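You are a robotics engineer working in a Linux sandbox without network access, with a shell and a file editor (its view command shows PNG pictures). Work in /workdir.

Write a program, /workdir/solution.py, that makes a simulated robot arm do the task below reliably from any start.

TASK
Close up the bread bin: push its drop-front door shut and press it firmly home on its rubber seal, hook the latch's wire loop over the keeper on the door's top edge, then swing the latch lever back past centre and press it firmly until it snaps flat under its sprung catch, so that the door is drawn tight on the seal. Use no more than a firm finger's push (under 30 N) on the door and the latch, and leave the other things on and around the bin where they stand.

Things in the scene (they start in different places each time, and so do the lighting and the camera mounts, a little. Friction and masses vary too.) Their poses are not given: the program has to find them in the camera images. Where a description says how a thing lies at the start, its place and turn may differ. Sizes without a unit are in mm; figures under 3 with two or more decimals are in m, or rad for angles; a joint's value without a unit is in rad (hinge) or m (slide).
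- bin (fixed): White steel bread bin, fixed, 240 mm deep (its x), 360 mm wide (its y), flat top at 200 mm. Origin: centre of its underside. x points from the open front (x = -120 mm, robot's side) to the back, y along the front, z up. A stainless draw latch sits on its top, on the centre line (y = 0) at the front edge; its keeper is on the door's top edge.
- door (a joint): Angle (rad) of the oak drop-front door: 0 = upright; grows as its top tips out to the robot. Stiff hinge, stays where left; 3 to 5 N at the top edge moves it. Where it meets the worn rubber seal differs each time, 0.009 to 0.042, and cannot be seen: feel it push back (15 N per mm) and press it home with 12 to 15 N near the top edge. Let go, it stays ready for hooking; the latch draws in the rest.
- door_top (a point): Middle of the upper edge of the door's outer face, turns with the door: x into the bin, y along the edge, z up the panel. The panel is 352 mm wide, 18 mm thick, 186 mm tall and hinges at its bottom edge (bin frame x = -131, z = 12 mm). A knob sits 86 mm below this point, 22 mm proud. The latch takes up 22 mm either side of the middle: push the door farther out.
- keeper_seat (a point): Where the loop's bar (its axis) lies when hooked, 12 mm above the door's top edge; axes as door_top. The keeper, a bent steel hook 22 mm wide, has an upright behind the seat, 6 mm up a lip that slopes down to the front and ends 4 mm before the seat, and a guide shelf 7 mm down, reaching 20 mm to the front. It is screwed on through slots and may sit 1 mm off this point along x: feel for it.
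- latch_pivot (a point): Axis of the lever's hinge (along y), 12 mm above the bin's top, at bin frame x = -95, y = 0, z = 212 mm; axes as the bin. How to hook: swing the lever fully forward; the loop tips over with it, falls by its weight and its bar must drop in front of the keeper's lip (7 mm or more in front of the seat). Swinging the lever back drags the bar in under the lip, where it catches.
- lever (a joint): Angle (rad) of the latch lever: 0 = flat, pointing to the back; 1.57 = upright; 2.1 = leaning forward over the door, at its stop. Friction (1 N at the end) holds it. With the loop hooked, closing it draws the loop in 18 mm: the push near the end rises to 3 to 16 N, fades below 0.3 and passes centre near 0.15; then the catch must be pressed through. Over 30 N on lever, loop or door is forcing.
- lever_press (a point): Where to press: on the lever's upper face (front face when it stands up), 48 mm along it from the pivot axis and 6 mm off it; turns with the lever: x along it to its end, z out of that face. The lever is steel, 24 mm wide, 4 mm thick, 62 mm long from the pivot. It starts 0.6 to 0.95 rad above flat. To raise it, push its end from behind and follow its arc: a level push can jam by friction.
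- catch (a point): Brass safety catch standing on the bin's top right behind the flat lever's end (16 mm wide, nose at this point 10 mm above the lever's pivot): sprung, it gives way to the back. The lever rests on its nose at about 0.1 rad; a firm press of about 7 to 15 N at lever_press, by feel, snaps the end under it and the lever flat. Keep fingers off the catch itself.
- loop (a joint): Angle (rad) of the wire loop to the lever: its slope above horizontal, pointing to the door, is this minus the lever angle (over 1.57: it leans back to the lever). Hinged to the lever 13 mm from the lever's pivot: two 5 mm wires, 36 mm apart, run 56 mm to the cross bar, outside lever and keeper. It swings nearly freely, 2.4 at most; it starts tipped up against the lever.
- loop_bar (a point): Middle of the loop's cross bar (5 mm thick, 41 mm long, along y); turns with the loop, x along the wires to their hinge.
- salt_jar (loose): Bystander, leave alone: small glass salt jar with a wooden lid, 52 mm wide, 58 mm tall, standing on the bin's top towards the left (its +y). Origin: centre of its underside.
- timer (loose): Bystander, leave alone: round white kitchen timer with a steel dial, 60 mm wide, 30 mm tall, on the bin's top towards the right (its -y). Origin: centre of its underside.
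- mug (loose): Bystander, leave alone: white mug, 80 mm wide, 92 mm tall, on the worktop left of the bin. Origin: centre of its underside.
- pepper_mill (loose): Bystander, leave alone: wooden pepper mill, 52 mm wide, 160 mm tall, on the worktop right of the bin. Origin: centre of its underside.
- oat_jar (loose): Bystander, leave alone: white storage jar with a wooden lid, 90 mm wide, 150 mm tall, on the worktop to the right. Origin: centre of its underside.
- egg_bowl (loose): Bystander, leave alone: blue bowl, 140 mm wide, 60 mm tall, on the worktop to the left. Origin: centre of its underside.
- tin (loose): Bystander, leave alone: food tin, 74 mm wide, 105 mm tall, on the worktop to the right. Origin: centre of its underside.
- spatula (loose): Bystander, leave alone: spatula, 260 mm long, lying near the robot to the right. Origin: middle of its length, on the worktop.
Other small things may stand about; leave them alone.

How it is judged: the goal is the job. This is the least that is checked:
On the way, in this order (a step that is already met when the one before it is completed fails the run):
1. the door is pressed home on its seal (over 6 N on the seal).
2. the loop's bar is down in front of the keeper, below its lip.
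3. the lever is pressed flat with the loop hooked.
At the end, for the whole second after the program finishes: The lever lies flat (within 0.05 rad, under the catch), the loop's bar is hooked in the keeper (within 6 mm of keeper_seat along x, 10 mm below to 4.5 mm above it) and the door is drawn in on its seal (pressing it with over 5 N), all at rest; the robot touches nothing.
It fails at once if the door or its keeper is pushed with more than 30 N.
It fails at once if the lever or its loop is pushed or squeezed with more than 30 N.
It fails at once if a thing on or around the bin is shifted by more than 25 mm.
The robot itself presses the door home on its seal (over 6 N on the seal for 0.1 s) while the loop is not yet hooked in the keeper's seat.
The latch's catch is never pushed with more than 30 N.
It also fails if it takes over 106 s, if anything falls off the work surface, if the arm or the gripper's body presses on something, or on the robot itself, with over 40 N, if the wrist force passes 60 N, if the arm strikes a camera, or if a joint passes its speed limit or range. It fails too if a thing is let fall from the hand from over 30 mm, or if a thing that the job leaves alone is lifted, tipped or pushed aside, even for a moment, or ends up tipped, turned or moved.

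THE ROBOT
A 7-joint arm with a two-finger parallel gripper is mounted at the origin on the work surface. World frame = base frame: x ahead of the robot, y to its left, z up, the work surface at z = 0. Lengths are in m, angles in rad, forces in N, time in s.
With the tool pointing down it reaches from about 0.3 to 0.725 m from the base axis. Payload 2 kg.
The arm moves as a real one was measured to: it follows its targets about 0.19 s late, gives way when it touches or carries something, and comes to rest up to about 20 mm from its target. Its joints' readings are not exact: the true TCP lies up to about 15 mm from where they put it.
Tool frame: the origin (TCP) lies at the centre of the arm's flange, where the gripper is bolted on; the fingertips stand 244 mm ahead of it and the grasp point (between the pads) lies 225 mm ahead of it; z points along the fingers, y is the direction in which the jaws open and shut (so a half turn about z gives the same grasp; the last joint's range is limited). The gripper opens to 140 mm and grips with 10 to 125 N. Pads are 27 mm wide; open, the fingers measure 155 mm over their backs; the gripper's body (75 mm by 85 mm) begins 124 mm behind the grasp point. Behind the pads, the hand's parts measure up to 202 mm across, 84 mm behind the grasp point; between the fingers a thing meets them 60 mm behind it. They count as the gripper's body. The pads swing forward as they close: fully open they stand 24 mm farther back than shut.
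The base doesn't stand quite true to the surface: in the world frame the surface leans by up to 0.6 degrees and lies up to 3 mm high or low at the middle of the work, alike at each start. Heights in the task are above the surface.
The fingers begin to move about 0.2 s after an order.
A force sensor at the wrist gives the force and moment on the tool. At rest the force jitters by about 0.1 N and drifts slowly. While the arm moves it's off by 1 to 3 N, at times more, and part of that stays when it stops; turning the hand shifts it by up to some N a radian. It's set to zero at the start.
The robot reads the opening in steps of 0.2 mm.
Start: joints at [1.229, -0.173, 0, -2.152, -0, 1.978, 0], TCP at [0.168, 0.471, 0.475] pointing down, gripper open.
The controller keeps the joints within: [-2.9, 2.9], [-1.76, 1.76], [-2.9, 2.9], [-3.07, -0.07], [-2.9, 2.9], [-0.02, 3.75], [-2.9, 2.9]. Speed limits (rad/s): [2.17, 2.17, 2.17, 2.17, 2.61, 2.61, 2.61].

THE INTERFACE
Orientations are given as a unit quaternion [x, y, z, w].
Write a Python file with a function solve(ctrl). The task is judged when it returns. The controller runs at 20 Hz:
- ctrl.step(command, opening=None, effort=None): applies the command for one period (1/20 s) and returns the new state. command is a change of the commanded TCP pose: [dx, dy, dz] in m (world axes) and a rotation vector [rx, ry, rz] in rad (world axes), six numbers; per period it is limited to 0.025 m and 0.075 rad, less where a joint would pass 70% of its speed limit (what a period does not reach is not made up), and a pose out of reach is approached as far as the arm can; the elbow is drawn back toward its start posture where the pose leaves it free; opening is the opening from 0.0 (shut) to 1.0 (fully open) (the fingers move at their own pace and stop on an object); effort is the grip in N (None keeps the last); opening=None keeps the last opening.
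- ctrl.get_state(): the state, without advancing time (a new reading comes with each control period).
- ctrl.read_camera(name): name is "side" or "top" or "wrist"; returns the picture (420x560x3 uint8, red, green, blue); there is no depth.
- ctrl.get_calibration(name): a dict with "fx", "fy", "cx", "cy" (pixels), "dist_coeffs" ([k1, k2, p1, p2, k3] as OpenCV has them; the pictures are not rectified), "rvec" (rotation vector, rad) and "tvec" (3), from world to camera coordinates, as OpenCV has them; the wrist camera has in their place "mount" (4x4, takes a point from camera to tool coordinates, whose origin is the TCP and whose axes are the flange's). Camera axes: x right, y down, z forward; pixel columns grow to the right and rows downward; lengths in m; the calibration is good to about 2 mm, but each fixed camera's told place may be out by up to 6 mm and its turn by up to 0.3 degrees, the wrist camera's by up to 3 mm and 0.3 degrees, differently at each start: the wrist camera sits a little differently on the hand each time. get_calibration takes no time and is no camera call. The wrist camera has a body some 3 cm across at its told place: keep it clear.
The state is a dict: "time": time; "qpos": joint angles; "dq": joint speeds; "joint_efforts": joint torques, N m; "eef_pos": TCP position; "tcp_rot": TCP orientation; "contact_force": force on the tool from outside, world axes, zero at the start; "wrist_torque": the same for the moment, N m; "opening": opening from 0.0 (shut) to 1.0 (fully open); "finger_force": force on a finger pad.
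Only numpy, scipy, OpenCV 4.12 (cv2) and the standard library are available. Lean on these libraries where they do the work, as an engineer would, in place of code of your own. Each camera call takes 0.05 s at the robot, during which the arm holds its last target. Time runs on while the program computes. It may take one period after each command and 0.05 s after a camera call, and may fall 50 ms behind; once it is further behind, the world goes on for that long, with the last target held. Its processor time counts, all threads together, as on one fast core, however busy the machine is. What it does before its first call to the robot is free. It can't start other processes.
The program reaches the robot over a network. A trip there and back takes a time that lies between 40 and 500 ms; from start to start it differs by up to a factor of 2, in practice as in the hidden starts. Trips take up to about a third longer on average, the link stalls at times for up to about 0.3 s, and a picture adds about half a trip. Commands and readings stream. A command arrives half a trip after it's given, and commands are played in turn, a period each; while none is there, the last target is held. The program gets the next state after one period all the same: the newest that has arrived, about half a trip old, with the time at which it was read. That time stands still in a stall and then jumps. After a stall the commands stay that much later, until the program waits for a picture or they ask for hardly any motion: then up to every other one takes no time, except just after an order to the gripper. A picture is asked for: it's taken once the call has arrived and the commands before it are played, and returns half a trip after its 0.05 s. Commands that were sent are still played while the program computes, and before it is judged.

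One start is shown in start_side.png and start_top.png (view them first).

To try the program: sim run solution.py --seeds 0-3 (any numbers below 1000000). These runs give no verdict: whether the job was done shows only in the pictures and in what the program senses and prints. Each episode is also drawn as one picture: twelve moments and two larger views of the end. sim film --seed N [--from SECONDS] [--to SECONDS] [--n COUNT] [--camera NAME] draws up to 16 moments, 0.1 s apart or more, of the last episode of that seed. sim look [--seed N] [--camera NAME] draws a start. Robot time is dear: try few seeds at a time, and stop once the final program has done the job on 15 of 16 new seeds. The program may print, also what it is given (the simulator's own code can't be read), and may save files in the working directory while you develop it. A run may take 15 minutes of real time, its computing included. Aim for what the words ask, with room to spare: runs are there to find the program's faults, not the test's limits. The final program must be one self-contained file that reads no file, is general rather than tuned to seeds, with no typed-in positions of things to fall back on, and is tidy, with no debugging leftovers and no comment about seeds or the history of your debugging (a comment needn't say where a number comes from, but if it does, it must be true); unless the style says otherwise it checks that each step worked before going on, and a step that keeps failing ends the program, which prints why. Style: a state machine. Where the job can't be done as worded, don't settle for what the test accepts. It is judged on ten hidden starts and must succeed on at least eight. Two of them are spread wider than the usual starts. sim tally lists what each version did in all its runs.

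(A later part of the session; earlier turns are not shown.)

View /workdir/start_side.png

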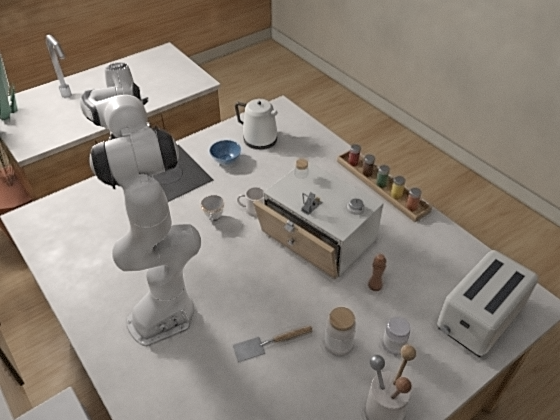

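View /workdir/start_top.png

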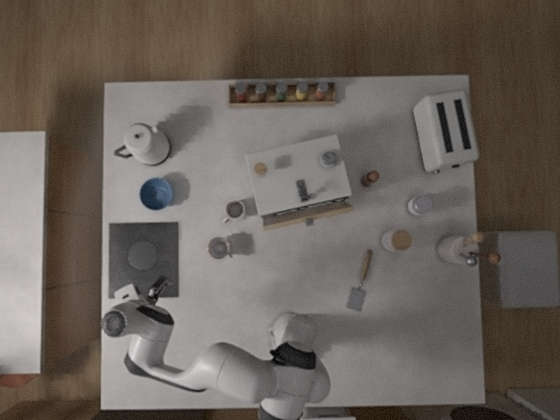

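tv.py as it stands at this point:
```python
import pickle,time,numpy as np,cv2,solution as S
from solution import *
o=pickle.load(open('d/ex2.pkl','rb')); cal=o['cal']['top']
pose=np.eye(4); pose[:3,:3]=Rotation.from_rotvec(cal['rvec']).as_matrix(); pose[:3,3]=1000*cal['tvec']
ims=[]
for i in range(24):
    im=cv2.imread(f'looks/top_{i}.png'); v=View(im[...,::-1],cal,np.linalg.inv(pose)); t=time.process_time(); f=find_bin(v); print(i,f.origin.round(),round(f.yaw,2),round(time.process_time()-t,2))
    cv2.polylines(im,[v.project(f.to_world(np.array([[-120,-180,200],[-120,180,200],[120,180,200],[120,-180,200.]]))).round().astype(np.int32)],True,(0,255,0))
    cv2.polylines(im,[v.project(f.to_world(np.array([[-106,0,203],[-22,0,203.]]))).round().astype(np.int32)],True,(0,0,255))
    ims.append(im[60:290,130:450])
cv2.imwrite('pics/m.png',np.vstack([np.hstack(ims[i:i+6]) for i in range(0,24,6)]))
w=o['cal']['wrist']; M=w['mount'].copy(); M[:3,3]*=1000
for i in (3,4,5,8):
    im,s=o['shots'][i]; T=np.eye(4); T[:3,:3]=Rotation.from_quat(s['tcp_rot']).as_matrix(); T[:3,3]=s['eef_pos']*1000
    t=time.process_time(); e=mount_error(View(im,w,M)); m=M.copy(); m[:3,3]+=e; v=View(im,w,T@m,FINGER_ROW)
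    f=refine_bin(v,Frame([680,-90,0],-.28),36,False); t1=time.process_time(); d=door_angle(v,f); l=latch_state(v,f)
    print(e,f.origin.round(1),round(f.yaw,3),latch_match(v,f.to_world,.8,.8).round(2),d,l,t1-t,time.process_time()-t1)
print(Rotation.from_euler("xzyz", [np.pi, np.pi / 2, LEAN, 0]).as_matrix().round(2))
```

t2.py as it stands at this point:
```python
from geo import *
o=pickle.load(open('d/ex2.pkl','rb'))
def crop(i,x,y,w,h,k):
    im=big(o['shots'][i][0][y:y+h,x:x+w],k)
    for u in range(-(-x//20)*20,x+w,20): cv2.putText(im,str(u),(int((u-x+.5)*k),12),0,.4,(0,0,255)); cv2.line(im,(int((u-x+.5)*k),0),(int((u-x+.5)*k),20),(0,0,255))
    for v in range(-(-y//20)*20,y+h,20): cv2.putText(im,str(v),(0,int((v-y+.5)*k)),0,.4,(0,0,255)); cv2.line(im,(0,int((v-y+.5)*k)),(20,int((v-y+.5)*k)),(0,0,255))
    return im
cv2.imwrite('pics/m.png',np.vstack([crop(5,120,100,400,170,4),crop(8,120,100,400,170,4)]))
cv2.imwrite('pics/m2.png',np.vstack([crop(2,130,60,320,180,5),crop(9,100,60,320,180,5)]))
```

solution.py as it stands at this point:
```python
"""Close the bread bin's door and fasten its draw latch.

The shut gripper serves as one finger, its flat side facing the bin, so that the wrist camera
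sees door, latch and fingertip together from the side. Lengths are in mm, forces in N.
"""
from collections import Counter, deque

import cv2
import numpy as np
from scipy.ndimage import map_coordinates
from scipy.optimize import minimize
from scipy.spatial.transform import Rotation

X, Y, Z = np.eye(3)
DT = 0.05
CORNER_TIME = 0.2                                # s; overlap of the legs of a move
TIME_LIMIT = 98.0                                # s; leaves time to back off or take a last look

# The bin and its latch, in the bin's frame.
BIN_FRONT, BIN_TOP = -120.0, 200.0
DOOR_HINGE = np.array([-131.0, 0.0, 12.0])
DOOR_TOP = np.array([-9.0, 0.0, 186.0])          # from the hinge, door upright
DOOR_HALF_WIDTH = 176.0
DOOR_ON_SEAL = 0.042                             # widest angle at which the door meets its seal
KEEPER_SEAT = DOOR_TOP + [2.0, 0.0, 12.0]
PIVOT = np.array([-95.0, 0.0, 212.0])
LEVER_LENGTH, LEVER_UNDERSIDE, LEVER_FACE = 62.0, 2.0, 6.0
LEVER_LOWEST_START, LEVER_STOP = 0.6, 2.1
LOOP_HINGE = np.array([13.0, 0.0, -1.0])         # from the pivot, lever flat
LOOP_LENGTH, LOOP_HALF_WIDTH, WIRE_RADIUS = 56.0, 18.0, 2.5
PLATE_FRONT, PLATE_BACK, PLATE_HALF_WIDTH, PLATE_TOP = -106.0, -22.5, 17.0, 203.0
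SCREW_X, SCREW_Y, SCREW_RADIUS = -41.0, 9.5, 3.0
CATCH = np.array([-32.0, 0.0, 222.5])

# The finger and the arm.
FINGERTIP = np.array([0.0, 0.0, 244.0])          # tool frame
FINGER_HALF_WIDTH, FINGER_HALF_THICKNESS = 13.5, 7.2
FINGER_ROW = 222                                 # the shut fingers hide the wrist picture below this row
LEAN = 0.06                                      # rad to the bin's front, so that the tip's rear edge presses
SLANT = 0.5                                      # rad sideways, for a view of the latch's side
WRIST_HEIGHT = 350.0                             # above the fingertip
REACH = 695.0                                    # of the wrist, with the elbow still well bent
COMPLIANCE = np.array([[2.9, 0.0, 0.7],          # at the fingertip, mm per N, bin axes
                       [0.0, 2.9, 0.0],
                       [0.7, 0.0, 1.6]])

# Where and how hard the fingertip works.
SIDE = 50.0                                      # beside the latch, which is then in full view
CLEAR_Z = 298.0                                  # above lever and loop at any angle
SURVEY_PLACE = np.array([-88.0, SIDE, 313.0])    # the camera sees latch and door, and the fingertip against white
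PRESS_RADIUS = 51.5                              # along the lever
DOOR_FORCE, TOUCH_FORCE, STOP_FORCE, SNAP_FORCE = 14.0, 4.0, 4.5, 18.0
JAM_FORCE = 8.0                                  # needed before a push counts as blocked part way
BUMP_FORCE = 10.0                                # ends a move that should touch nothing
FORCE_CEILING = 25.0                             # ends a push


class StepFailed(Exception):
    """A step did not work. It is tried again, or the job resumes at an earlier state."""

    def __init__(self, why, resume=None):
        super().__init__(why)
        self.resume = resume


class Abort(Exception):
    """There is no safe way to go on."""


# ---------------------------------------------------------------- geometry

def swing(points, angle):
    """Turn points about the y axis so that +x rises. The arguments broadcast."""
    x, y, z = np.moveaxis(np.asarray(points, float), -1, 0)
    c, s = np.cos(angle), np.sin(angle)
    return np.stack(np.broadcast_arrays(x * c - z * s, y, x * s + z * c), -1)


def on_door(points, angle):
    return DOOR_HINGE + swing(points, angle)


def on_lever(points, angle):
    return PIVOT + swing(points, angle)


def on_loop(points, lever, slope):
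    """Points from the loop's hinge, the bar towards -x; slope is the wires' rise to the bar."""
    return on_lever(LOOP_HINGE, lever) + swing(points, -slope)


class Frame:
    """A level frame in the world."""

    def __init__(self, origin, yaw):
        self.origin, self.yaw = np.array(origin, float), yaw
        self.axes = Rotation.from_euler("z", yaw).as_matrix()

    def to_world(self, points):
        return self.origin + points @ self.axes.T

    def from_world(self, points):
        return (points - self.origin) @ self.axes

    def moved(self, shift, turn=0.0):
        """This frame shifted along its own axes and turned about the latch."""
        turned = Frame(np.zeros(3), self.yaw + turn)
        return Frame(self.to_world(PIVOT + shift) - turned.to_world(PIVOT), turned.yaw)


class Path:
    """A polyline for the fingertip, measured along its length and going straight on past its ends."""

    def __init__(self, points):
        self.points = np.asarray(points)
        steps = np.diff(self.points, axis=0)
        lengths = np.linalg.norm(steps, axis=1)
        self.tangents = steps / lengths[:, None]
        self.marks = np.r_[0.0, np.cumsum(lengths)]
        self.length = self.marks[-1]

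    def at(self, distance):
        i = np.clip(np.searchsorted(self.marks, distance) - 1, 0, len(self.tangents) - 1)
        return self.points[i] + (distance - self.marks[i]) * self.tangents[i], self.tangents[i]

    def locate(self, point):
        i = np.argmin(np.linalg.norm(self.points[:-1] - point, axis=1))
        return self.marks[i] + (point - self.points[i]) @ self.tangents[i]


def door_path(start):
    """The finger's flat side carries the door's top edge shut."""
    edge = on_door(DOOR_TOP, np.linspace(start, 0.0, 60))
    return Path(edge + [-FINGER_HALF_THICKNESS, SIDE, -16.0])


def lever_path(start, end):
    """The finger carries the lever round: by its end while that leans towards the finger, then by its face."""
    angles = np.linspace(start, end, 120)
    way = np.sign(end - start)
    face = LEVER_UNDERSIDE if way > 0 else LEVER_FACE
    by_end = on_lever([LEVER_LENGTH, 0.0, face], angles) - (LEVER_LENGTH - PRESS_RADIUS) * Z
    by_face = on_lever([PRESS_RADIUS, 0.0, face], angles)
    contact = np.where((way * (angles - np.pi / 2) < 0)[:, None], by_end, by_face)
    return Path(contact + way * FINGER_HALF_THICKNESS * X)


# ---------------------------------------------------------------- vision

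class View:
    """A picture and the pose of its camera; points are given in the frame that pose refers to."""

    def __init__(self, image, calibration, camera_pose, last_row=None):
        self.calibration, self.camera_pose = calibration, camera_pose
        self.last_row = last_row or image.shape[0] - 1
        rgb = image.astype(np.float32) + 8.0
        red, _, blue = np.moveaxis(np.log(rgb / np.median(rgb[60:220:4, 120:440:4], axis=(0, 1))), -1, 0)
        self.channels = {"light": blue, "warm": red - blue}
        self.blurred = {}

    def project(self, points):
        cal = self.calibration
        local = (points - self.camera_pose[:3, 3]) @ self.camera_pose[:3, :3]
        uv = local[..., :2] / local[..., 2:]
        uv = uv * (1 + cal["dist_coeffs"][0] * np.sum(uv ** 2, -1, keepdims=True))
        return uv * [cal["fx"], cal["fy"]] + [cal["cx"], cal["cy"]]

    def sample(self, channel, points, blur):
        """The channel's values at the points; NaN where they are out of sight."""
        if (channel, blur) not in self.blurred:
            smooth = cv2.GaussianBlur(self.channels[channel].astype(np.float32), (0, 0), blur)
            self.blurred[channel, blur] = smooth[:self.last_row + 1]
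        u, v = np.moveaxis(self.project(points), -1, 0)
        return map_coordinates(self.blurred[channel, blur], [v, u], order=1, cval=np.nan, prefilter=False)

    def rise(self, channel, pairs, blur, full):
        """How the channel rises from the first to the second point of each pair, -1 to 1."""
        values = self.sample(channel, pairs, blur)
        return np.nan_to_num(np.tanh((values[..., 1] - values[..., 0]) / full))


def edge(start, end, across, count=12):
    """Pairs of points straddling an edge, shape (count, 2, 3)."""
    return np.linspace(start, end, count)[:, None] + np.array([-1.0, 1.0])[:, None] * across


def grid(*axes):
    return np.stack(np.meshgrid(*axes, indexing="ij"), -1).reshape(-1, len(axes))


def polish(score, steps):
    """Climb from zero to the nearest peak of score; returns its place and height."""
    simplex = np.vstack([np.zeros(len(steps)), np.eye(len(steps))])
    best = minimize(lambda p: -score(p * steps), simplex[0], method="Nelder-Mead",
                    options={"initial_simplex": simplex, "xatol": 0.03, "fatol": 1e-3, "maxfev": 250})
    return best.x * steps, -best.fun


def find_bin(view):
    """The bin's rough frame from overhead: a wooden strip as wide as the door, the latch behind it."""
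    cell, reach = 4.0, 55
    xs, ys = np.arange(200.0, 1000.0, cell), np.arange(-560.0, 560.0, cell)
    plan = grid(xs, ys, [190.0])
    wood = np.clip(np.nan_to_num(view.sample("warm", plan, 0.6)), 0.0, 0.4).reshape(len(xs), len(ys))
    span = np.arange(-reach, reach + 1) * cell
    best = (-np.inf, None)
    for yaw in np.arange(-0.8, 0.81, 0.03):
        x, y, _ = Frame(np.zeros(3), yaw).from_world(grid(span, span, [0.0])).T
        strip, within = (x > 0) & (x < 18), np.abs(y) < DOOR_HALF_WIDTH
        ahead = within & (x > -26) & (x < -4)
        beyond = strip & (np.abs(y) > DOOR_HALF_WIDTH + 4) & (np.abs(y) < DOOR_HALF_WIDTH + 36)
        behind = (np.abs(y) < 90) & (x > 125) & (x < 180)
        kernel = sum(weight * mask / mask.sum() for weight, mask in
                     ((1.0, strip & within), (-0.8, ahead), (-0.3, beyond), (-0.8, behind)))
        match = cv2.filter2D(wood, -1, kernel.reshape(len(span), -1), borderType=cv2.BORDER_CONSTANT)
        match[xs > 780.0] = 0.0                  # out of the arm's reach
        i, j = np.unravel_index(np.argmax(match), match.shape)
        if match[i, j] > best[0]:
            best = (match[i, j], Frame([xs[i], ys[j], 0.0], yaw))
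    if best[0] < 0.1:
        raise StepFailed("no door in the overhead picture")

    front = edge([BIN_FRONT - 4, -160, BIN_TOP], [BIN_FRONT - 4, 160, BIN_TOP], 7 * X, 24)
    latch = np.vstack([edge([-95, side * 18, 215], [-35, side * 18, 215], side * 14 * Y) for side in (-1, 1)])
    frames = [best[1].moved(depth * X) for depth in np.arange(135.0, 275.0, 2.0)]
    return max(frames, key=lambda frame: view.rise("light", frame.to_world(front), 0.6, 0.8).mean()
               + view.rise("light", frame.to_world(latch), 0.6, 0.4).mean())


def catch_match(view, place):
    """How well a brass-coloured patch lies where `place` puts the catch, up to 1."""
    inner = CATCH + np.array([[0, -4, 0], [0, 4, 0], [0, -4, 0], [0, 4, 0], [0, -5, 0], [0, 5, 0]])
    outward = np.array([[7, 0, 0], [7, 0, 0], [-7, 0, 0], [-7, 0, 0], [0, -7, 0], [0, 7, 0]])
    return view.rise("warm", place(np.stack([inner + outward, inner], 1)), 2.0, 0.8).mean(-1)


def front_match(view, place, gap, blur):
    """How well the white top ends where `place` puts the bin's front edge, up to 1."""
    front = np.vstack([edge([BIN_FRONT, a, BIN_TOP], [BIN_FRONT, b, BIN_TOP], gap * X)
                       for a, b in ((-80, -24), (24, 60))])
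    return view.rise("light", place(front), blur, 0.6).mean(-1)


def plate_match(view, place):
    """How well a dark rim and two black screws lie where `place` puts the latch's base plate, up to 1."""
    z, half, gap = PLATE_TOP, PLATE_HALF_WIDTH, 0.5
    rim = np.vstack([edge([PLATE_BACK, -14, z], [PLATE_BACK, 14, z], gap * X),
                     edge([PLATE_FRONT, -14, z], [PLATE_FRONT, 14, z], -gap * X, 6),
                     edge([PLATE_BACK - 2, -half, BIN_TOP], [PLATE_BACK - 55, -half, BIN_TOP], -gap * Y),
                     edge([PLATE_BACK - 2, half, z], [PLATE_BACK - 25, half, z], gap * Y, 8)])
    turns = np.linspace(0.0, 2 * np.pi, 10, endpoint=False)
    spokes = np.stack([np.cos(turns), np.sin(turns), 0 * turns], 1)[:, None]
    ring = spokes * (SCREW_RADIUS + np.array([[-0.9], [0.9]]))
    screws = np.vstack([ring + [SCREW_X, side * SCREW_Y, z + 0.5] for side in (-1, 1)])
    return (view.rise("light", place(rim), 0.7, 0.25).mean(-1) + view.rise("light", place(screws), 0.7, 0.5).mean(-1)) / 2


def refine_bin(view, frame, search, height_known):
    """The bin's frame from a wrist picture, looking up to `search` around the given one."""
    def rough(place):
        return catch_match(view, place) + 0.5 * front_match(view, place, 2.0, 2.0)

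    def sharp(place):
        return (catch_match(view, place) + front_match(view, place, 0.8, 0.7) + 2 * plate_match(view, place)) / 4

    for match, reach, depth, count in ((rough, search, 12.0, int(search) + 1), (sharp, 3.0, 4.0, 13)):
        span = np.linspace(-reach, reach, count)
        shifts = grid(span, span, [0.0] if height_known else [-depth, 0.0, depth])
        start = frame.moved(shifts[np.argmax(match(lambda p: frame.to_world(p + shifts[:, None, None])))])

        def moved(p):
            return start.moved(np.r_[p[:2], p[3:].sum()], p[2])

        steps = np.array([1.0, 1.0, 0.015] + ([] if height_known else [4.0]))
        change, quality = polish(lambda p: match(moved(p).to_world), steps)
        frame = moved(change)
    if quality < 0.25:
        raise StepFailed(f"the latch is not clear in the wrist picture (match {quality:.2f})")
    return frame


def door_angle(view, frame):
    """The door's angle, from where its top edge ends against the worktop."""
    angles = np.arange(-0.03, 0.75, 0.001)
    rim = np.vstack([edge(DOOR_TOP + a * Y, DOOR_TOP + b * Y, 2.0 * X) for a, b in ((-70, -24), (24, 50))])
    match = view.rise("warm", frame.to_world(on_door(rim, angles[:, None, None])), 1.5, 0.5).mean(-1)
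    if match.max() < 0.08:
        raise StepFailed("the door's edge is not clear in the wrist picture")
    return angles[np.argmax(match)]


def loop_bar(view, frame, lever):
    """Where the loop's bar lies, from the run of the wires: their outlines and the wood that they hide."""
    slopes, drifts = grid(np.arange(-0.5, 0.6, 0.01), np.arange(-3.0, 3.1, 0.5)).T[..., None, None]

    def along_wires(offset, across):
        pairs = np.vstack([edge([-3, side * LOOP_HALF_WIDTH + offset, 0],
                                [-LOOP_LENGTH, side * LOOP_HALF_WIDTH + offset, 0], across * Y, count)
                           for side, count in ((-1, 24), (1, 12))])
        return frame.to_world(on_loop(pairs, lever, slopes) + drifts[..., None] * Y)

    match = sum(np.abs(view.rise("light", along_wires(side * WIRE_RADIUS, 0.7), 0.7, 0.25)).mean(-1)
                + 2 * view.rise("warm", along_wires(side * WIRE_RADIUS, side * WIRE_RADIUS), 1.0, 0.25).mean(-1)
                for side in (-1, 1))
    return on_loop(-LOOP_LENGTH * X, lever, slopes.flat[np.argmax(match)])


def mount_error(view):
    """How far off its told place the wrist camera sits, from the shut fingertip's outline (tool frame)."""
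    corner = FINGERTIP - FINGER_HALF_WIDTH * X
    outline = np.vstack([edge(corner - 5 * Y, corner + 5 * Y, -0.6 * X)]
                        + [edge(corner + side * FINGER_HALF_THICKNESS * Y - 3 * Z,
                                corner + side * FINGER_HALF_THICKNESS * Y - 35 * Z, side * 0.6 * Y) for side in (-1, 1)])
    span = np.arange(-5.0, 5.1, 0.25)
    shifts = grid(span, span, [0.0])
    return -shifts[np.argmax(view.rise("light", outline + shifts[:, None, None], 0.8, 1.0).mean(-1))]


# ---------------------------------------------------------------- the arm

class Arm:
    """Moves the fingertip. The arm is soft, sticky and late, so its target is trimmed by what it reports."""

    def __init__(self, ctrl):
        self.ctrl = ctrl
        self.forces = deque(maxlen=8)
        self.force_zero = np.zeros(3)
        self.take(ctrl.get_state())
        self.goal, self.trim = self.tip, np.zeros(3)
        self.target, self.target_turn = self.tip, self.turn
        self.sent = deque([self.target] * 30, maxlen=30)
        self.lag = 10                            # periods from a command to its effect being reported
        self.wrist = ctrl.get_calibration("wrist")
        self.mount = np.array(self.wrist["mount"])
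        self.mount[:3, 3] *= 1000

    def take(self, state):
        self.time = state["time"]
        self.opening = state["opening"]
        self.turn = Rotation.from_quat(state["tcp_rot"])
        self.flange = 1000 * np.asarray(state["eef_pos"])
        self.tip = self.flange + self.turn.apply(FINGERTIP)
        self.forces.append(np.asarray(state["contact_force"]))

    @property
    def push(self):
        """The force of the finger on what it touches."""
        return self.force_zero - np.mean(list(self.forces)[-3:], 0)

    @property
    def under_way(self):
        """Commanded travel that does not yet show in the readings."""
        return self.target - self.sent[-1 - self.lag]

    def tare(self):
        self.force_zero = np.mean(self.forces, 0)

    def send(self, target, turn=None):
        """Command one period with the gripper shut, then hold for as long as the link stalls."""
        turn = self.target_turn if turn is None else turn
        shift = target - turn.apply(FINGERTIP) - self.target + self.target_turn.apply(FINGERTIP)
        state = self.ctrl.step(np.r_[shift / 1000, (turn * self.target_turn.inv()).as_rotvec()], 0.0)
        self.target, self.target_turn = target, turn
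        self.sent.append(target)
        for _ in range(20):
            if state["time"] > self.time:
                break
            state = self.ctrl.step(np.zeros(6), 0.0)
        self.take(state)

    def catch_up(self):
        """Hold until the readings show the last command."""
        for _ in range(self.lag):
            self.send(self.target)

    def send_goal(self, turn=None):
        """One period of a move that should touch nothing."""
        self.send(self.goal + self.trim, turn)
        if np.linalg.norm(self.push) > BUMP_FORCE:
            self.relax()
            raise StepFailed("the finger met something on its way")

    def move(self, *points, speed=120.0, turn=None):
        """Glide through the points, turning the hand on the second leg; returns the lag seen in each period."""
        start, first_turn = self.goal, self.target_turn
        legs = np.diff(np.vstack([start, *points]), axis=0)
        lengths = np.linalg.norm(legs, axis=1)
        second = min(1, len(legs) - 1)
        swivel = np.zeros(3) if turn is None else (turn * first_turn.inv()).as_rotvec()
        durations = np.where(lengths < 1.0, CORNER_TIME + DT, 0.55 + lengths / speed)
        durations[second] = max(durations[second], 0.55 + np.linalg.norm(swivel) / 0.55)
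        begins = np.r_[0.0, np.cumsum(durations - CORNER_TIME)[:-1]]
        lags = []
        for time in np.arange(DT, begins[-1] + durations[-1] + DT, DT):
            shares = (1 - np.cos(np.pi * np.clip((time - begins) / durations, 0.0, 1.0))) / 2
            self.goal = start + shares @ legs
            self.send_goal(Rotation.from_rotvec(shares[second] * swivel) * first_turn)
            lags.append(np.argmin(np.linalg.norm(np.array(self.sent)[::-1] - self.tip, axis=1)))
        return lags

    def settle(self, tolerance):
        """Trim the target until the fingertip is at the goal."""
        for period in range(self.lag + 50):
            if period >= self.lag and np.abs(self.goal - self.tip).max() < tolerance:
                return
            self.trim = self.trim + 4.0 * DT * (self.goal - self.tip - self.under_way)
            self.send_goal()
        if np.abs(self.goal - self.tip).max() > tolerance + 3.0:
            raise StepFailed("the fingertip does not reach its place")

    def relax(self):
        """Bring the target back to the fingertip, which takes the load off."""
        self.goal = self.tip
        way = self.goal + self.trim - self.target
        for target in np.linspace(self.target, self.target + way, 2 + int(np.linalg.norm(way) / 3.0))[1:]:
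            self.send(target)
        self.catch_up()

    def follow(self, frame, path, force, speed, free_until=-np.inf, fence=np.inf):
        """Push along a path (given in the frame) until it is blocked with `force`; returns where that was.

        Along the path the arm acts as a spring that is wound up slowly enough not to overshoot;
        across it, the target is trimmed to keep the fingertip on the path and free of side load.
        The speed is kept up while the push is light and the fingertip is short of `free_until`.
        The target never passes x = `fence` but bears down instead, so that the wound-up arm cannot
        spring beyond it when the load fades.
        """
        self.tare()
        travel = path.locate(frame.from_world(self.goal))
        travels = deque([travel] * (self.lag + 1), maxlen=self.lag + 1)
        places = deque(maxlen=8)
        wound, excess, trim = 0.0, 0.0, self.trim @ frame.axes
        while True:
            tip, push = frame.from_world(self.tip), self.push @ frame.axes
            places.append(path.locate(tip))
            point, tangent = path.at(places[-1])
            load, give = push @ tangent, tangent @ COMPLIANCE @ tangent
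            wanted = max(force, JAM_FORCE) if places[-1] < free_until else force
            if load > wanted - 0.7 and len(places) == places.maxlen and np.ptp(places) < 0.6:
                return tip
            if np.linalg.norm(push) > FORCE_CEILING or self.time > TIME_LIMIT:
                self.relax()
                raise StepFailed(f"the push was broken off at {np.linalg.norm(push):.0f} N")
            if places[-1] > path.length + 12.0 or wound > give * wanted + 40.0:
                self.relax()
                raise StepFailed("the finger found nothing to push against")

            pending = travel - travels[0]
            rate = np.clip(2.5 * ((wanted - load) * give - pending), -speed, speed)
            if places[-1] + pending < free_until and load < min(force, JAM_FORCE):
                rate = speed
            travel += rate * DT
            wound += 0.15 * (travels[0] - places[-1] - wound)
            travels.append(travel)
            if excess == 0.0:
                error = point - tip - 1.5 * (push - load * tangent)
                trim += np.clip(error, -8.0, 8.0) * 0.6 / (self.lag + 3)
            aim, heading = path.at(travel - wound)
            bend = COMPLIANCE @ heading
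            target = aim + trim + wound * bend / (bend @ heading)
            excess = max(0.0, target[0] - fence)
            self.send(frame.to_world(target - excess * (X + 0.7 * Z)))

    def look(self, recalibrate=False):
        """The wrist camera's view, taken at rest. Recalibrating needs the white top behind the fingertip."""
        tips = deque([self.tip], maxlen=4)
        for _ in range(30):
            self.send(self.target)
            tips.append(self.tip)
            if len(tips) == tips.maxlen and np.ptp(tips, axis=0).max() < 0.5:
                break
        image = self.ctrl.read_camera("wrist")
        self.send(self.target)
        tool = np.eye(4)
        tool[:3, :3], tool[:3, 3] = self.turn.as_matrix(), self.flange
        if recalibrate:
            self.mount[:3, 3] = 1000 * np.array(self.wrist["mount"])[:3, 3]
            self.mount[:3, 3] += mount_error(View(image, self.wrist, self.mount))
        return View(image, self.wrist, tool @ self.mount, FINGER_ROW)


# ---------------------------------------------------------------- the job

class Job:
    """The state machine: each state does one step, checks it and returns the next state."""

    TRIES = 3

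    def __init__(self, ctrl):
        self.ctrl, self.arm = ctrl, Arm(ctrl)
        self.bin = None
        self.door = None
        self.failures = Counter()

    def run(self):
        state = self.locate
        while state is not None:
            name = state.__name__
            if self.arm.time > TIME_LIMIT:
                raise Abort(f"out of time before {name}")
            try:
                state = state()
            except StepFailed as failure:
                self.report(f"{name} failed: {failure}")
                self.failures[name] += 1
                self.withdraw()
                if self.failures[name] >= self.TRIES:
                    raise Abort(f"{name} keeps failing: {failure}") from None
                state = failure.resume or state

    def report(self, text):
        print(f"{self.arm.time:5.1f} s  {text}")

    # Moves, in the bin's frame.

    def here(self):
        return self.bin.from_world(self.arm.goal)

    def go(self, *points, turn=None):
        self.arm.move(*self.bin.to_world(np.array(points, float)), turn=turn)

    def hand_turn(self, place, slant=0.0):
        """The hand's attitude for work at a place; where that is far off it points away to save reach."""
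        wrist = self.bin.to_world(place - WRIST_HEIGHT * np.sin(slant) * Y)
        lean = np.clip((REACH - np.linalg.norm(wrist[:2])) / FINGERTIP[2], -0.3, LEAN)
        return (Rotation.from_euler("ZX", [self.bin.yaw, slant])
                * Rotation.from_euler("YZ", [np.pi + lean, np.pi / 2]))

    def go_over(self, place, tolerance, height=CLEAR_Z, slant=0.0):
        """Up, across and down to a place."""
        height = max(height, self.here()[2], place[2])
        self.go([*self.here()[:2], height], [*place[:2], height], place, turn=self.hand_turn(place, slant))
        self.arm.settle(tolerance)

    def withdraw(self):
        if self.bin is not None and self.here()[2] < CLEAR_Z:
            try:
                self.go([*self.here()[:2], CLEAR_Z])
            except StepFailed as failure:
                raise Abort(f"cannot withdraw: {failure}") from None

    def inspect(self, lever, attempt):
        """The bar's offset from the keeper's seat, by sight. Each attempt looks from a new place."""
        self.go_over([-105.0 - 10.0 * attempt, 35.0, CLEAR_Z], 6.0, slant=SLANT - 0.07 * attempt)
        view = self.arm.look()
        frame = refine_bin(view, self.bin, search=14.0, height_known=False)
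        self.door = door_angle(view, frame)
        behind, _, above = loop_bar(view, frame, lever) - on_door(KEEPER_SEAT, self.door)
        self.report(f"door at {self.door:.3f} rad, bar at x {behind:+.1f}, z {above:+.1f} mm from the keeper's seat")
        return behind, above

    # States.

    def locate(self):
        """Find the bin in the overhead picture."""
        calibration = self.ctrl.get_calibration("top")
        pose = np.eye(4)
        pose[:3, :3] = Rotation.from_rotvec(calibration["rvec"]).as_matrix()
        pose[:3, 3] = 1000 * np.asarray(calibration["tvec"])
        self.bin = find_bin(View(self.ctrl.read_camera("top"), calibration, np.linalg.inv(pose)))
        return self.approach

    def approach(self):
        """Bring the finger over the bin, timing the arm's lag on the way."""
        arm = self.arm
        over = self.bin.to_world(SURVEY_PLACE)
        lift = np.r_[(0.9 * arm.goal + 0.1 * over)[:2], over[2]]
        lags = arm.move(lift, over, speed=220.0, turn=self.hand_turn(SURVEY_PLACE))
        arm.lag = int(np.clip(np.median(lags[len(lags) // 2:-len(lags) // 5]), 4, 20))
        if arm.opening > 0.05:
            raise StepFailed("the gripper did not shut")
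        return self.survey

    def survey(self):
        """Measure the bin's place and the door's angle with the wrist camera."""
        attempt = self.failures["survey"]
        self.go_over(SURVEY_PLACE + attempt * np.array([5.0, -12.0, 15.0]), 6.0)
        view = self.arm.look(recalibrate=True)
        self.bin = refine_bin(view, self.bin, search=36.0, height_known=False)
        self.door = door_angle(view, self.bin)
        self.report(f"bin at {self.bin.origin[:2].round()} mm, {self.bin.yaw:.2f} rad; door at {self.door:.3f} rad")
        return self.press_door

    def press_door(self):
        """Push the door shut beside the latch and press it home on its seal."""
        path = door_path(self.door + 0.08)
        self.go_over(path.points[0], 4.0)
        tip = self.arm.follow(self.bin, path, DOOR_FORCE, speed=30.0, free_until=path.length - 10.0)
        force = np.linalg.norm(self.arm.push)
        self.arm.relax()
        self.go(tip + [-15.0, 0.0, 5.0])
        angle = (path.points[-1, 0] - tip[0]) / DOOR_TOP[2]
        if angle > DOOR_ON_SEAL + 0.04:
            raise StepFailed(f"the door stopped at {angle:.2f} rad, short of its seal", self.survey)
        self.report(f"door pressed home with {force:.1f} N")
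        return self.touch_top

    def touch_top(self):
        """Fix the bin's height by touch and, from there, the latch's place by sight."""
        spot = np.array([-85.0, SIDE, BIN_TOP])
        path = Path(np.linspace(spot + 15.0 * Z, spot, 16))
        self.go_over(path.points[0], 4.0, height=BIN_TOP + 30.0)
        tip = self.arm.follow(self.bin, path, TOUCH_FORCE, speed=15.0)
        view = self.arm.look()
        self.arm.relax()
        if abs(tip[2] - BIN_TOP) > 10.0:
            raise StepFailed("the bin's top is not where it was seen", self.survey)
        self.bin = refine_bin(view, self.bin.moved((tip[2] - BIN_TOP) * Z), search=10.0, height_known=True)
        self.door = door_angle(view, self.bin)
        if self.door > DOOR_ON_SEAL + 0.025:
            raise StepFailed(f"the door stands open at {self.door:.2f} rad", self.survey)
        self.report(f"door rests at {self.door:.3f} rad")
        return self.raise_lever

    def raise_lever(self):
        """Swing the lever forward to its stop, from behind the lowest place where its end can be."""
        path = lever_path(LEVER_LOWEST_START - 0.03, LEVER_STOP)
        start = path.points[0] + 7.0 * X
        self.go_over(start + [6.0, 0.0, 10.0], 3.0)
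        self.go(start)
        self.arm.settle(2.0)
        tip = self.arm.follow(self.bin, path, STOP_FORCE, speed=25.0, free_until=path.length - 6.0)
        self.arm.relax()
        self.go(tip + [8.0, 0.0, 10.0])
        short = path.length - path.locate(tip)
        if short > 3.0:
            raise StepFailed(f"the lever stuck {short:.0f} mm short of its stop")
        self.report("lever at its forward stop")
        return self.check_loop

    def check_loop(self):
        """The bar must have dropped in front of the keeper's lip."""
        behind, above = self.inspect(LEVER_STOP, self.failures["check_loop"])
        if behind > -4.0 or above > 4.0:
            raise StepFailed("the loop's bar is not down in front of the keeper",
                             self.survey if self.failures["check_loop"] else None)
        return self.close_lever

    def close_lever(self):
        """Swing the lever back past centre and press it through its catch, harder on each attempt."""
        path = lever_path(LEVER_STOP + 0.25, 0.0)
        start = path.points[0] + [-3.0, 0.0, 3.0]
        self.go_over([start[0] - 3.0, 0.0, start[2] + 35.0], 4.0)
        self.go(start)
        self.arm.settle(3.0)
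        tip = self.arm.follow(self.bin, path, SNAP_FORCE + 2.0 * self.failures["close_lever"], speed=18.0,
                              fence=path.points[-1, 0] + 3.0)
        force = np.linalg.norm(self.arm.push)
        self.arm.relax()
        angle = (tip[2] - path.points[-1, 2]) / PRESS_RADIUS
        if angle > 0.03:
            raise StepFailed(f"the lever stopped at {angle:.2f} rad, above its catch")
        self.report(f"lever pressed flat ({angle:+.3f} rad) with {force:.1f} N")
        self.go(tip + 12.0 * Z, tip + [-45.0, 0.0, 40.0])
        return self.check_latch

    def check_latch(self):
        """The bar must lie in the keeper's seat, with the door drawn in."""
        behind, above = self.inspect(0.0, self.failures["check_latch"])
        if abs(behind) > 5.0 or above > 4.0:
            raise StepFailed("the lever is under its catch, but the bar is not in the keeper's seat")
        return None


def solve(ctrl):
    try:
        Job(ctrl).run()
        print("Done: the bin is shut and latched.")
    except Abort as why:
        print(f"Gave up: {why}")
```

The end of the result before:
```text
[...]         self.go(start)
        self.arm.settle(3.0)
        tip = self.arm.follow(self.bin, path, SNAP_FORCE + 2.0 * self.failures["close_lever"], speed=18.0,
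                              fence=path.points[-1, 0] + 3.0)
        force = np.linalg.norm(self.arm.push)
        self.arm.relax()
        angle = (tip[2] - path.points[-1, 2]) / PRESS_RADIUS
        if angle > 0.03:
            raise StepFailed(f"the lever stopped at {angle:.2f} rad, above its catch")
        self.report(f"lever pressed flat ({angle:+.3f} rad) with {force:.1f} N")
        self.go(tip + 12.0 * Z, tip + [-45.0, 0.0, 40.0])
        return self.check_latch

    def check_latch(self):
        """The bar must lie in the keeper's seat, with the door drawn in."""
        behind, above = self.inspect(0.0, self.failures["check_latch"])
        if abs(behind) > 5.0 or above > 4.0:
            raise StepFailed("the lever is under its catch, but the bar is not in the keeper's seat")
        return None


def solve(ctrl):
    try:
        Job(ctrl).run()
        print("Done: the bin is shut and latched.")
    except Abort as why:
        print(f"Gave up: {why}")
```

```bash
cd /workdir; python3 - <<'E'
s=open('solution.py').read()
s=s.replace('''    edge = on_door(DOOR_TOP, np.linspace(start, 0.0, 60))
    return Path(edge + [''','''    rim = on_door(DOOR_TOP, np.linspace(start, 0.0, 60))
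    return Path(rim + [''')
s=s.replace('''    return (view.rise("light", place(rim), 0.7, 0.25).mean(-1) + view.rise("light", place(screws), 0.7, 0.5).mean(-1)) / 2''','''    return (view.rise("light", place(rim), 0.7, 0.25).mean(-1)
            + view.rise("light", place(screws), 0.7, 0.5).mean(-1)) / 2''')
open('solution.py','w').write(s)
open('soldbg.py','w').write(s.replace("    if best[0] < 0.1:","    SC.append(best[0])\n    if best[0] < 0.0:")+"\nSC=[]\n")
E
for s in $(seq 24 71); do f=$(sim look --seed $s --camera top | sed 's/picture: //'); mv $f looks/top_$s.png; done
python3 - <<'E'
import pickle,numpy as np,cv2
from soldbg import *
o=pickle.load(open('d/ex2.pkl','rb')); cal=o['cal']['top']
pose=np.eye(4); pose[:3,:3]=Rotation.from_rotvec(cal['rvec']).as_matrix(); pose[:3,3]=1000*cal['tvec']
ims=[]
for i in range(72):
    im=cv2.imread(f'looks/top_{i}.png'); v=View(im[...,::-1],cal,np.linalg.inv(pose)); f=find_bin(v)
    cv2.polylines(im,[v.project(f.to_world(np.array([[-120,-180,200],[-120,180,200],[120,180,200],[120,-180,200.]]))).round().astype(np.int32)],True,(0,255,0))
    im=im[90:260,180:420].copy(); cv2.putText(im,'%d %.2f'%(i,SC[-1]),(3,165),0,.45,(0,0,255)); ims.append(im)
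print(np.sort(SC).round(2))
cv2.imwrite('pics/m.png',np.vstack([np.hstack(ims[i:i+8]) for i in range(24,72,8)]))
E
```

View /workdir/pics/m.png

```text
[0.13 0.14 0.14 0.15 0.15 0.16 0.16 0.16 0.16 0.16 0.17 0.17 0.17 0.17
 0.17 0.17 0.17 0.17 0.17 0.17 0.17 0.17 0.18 0.18 0.18 0.18 0.18 0.19
 0.19 0.19 0.19 0.19 0.19 0.2  0.2  0.2  0.2  0.2  0.2  0.2  0.2  0.2
 0.2  0.2  0.2  0.21 0.21 0.21 0.22 0.22 0.22 0.22 0.22 0.22 0.23 0.23
 0.23 0.24 0.24 0.25 0.25 0.25 0.25 0.26 0.26 0.26 0.27 0.27 0.27 0.27
 0.27 0.27]
```

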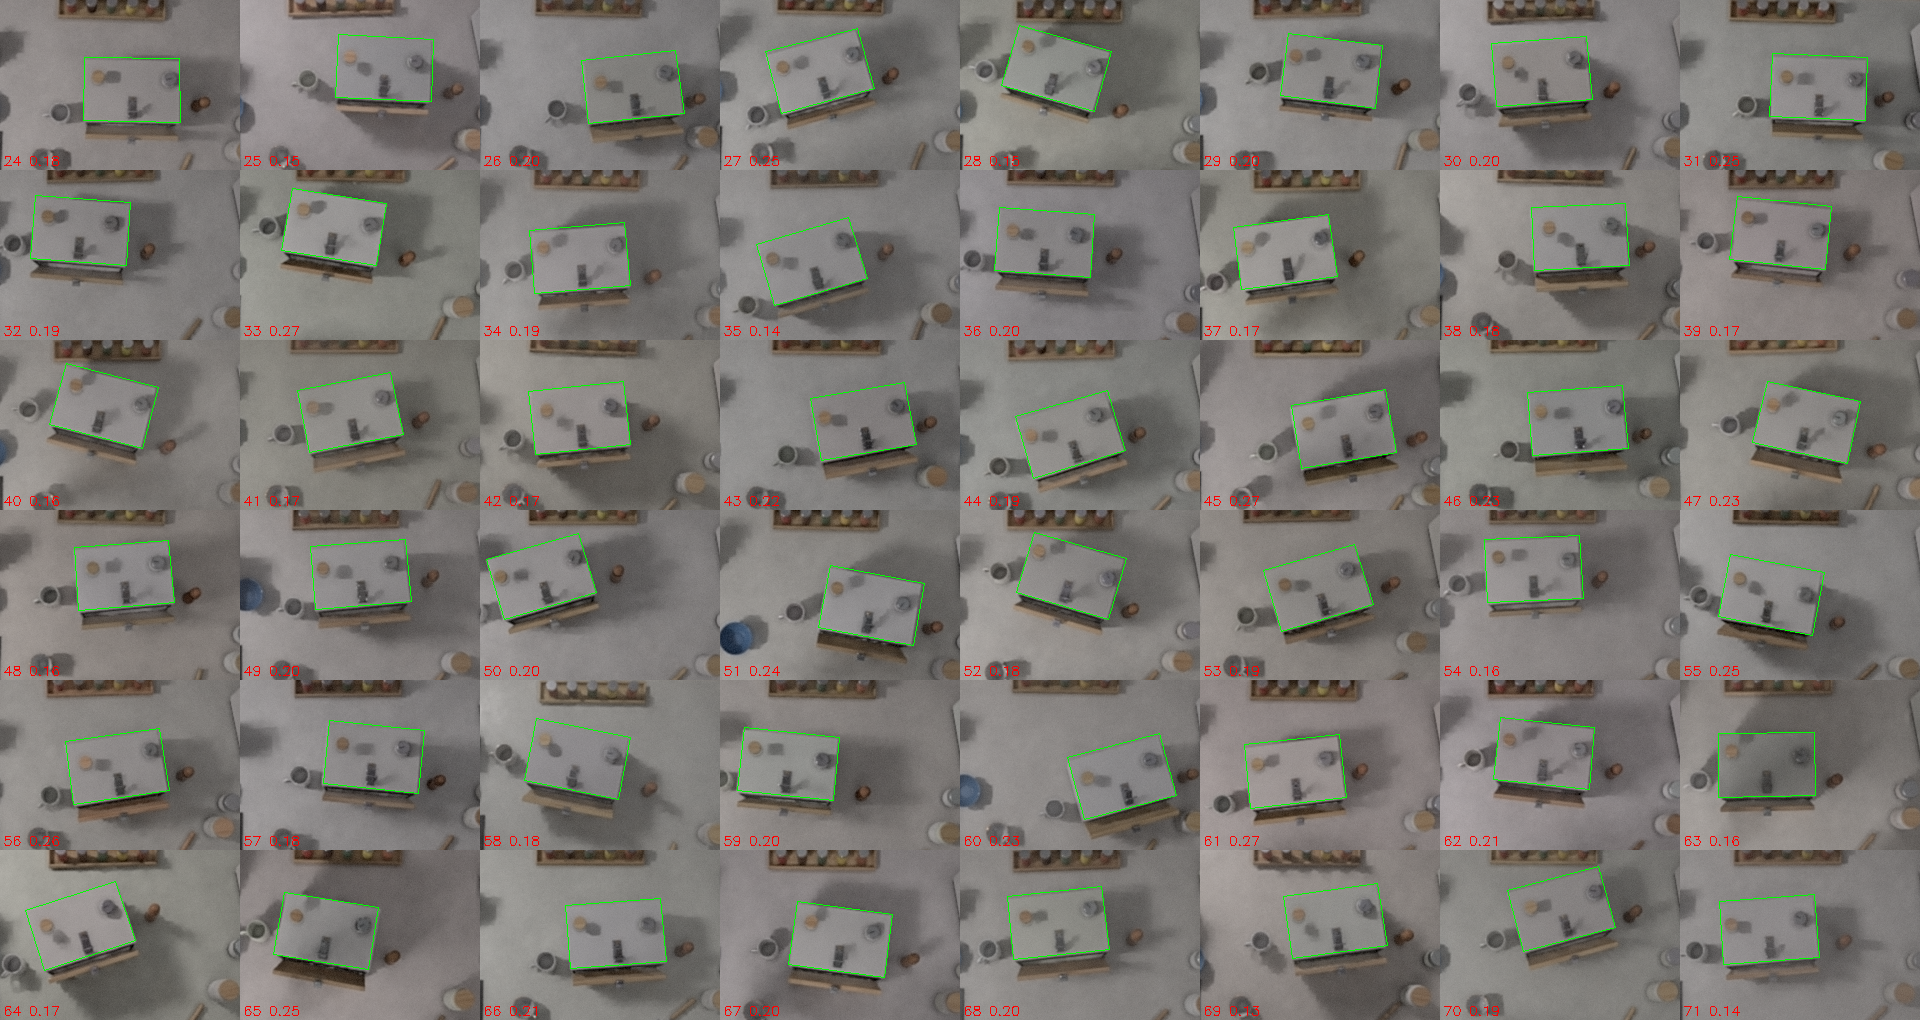

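```bash
cd /workdir; sed -i 's/if best\[0\] < 0.1:/if best[0] < 0.06:/; s/search=36.0/search=44.0/' solution.py; md5sum solution.py; sim run solution.py --seeds 1000-1007 | tee fin1.txt
```

```text
eb6e27368dca0aab644fba98610a623a  solution.py
seed 1000: ran (59.08 s, 0.43 s of it while the program computed)
  peaks (forces smoothed over 0.04 s; joint_speed as a share of its limit): {'wrist_N': 17.31, 'joint_speed': 0.27}
  printed:
      5.8 s  bin at [693. 117.] mm, -0.20 rad; door at 0.218 rad
     15.2 s  door pressed home with 13.4 N
     22.6 s  door rests at 0.023 rad
     33.4 s  lever at its forward stop
     36.8 s  door at 0.021 rad, bar at x -11.0, z -5.8 mm from the keeper's seat
     52.7 s  lever pressed flat (-0.012 rad) with 17.3 N
     57.6 s  door at 0.002 rad, bar at x +0.9, z -6.2 mm from the keeper's seat
    Done: the bin is shut and latched.
seed 1001: ran (58.37 s, 0.45 s of it while the program computed)
  peaks (forces smoothed over 0.04 s; joint_speed as a share of its limit): {'wrist_N': 17.59, 'joint_speed': 0.33}
  printed:
      6.1 s  bin at [707. -22.] mm, 0.17 rad; door at 0.172 rad
     15.1 s  door pressed home with 13.4 N
     22.2 s  door rests at 0.026 rad
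     33.3 s  lever at its forward stop
     36.5 s  door at 0.024 rad, bar at x -9.5, z -7.9 mm from the keeper's seat
     52.1 s  lever pressed flat (-0.009 rad) with 17.4 N
     56.9 s  door at 0.004 rad, bar at x +1.0, z -4.0 mm from the keeper's seat
    Done: the bin is shut and latched.
seed 1002: ran (92.99 s, 0.47 s of it while the program computed)
  peaks (forces smoothed over 0.04 s; joint_speed as a share of its limit): {'wrist_N': 25.36, 'joint_speed': 0.28}
  printed:
      6.0 s  bin at [657. -65.] mm, -0.09 rad; door at 0.190 rad
     15.7 s  door pressed home with 13.4 N
     23.1 s  door rests at 0.013 rad
     34.2 s  lever at its forward stop
     37.5 s  door at 0.013 rad, bar at x -11.7, z -8.0 mm from the keeper's seat
     53.5 s  close_lever failed: the lever stopped at 0.07 rad, above its catch
     69.5 s  close_lever failed: the lever stopped at 0.07 rad, above its catch
     86.7 s  lever pressed flat (-0.011 rad) with 21.5 N
     91.5 s  door at 0.004 rad, bar at x +1.3, z -6.2 mm from the keeper's seat
    Done: the bin is shut and latched.
seed 1003: ran (59.38 s, 0.39 s of it while the program computed)
  peaks (forces smoothed over 0.04 s; joint_speed as a share of its limit): {'wrist_N': 18.35, 'joint_speed': 0.31}
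  printed:
      6.1 s  bin at [ 609. -112.] mm, 0.07 rad; door at 0.266 rad
     15.9 s  door pressed home with 13.5 N
     23.0 s  door rests at 0.009 rad
     34.6 s  lever at its forward stop
     37.9 s  door at 0.011 rad, bar at x -12.7, z -6.4 mm from the keeper's seat
     53.2 s  lever pressed flat (-0.003 rad) with 17.3 N
     58.0 s  door at 0.003 rad, bar at x +1.0, z -5.7 mm from the keeper's seat
    Done: the bin is shut and latched.
seed 1004: ran (57.48 s, 0.44 s of it while the program computed)
  peaks (forces smoothed over 0.04 s; joint_speed as a share of its limit): {'wrist_N': 17.19, 'joint_speed': 0.29}
  printed:
      6.1 s  bin at [ 649. -135.] mm, -0.09 rad; door at 0.241 rad
     15.5 s  door pressed home with 13.4 N
     22.4 s  door rests at 0.034 rad
     33.4 s  lever at its forward stop
     36.5 s  door at 0.026 rad, bar at x -9.3, z -7.3 mm from the keeper's seat
     51.4 s  lever pressed flat (-0.007 rad) with 17.3 N
     56.0 s  door at 0.009 rad, bar at x +2.0, z -4.0 mm from the keeper's seat
    Done: the bin is shut and latched.
seed 1005: ran (57.84 s, 0.43 s of it while the program computed)
  peaks (forces smoothed over 0.04 s; joint_speed as a share of its limit): {'wrist_N': 17.8, 'joint_speed': 0.31}
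  printed:
      5.6 s  bin at [635.  -9.] mm, 0.06 rad; door at 0.281 rad
     15.4 s  door pressed home with 13.5 N
     22.1 s  door rests at 0.017 rad
     33.2 s  lever at its forward stop
     36.3 s  door at 0.015 rad, bar at x -11.5, z -7.4 mm from the keeper's seat
     51.7 s  lever pressed flat (-0.005 rad) with 17.4 N
     56.4 s  door at -0.001 rad, bar at x +0.2, z -5.7 mm from the keeper's seat
    Done: the bin is shut and latched.
seed 1006: ran (59.43 s, 0.41 s of it while the program computed)
  peaks (forces smoothed over 0.04 s; joint_speed as a share of its limit): {'wrist_N': 17.49, 'joint_speed': 0.27}
  printed:
      6.2 s  bin at [ 634. -105.] mm, -0.19 rad; door at 0.267 rad
     15.8 s  door pressed home with 13.4 N
     23.1 s  door rests at 0.012 rad
     34.2 s  lever at its forward stop
     37.3 s  door at 0.016 rad, bar at x -11.1, z -7.9 mm from the keeper's seat
     52.9 s  lever pressed flat (-0.005 rad) with 17.3 N
     58.0 s  door at 0.006 rad, bar at x +1.4, z -4.0 mm from the keeper's seat
    Done: the bin is shut and latched.
seed 1007: ran (59.33 s, 0.44 s of it while the program computed)
  peaks (forces smoothed over 0.04 s; joint_speed as a share of its limit): {'wrist_N': 17.44, 'joint_speed': 0.25}
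  printed:
      5.8 s  bin at [620. -41.] mm, -0.21 rad; door at 0.230 rad
     15.0 s  door pressed home with 13.6 N
     22.0 s  door rests at 0.028 rad
     34.2 s  lever at its forward stop
     37.5 s  door at 0.027 rad, bar at x -9.6, z -6.3 mm from the keeper's seat
     52.8 s  lever pressed flat (-0.006 rad) with 17.4 N
     57.9 s  door at 0.014 rad, bar at x +3.2, z -6.1 mm from the keeper's seat
    Done: the bin is shut and latched.
seed 1000 drawn, picture: /workdir/pics/film_29_1000.png
seed 1001 drawn, picture: /workdir/pics/film_29_1001.png
seed 1002 drawn, picture: /workdir/pics/film_29_1002.png
seed 1003 drawn, picture: /workdir/pics/film_29_1003.png
seed 1004 drawn, picture: /workdir/pics/film_29_1004.png
seed 1005 drawn, picture: /workdir/pics/film_29_1005.png
seed 1006 drawn, picture: /workdir/pics/film_29_1006.png
seed 1007 drawn, picture: /workdir/pics/film_29_1007.png
8 run
```

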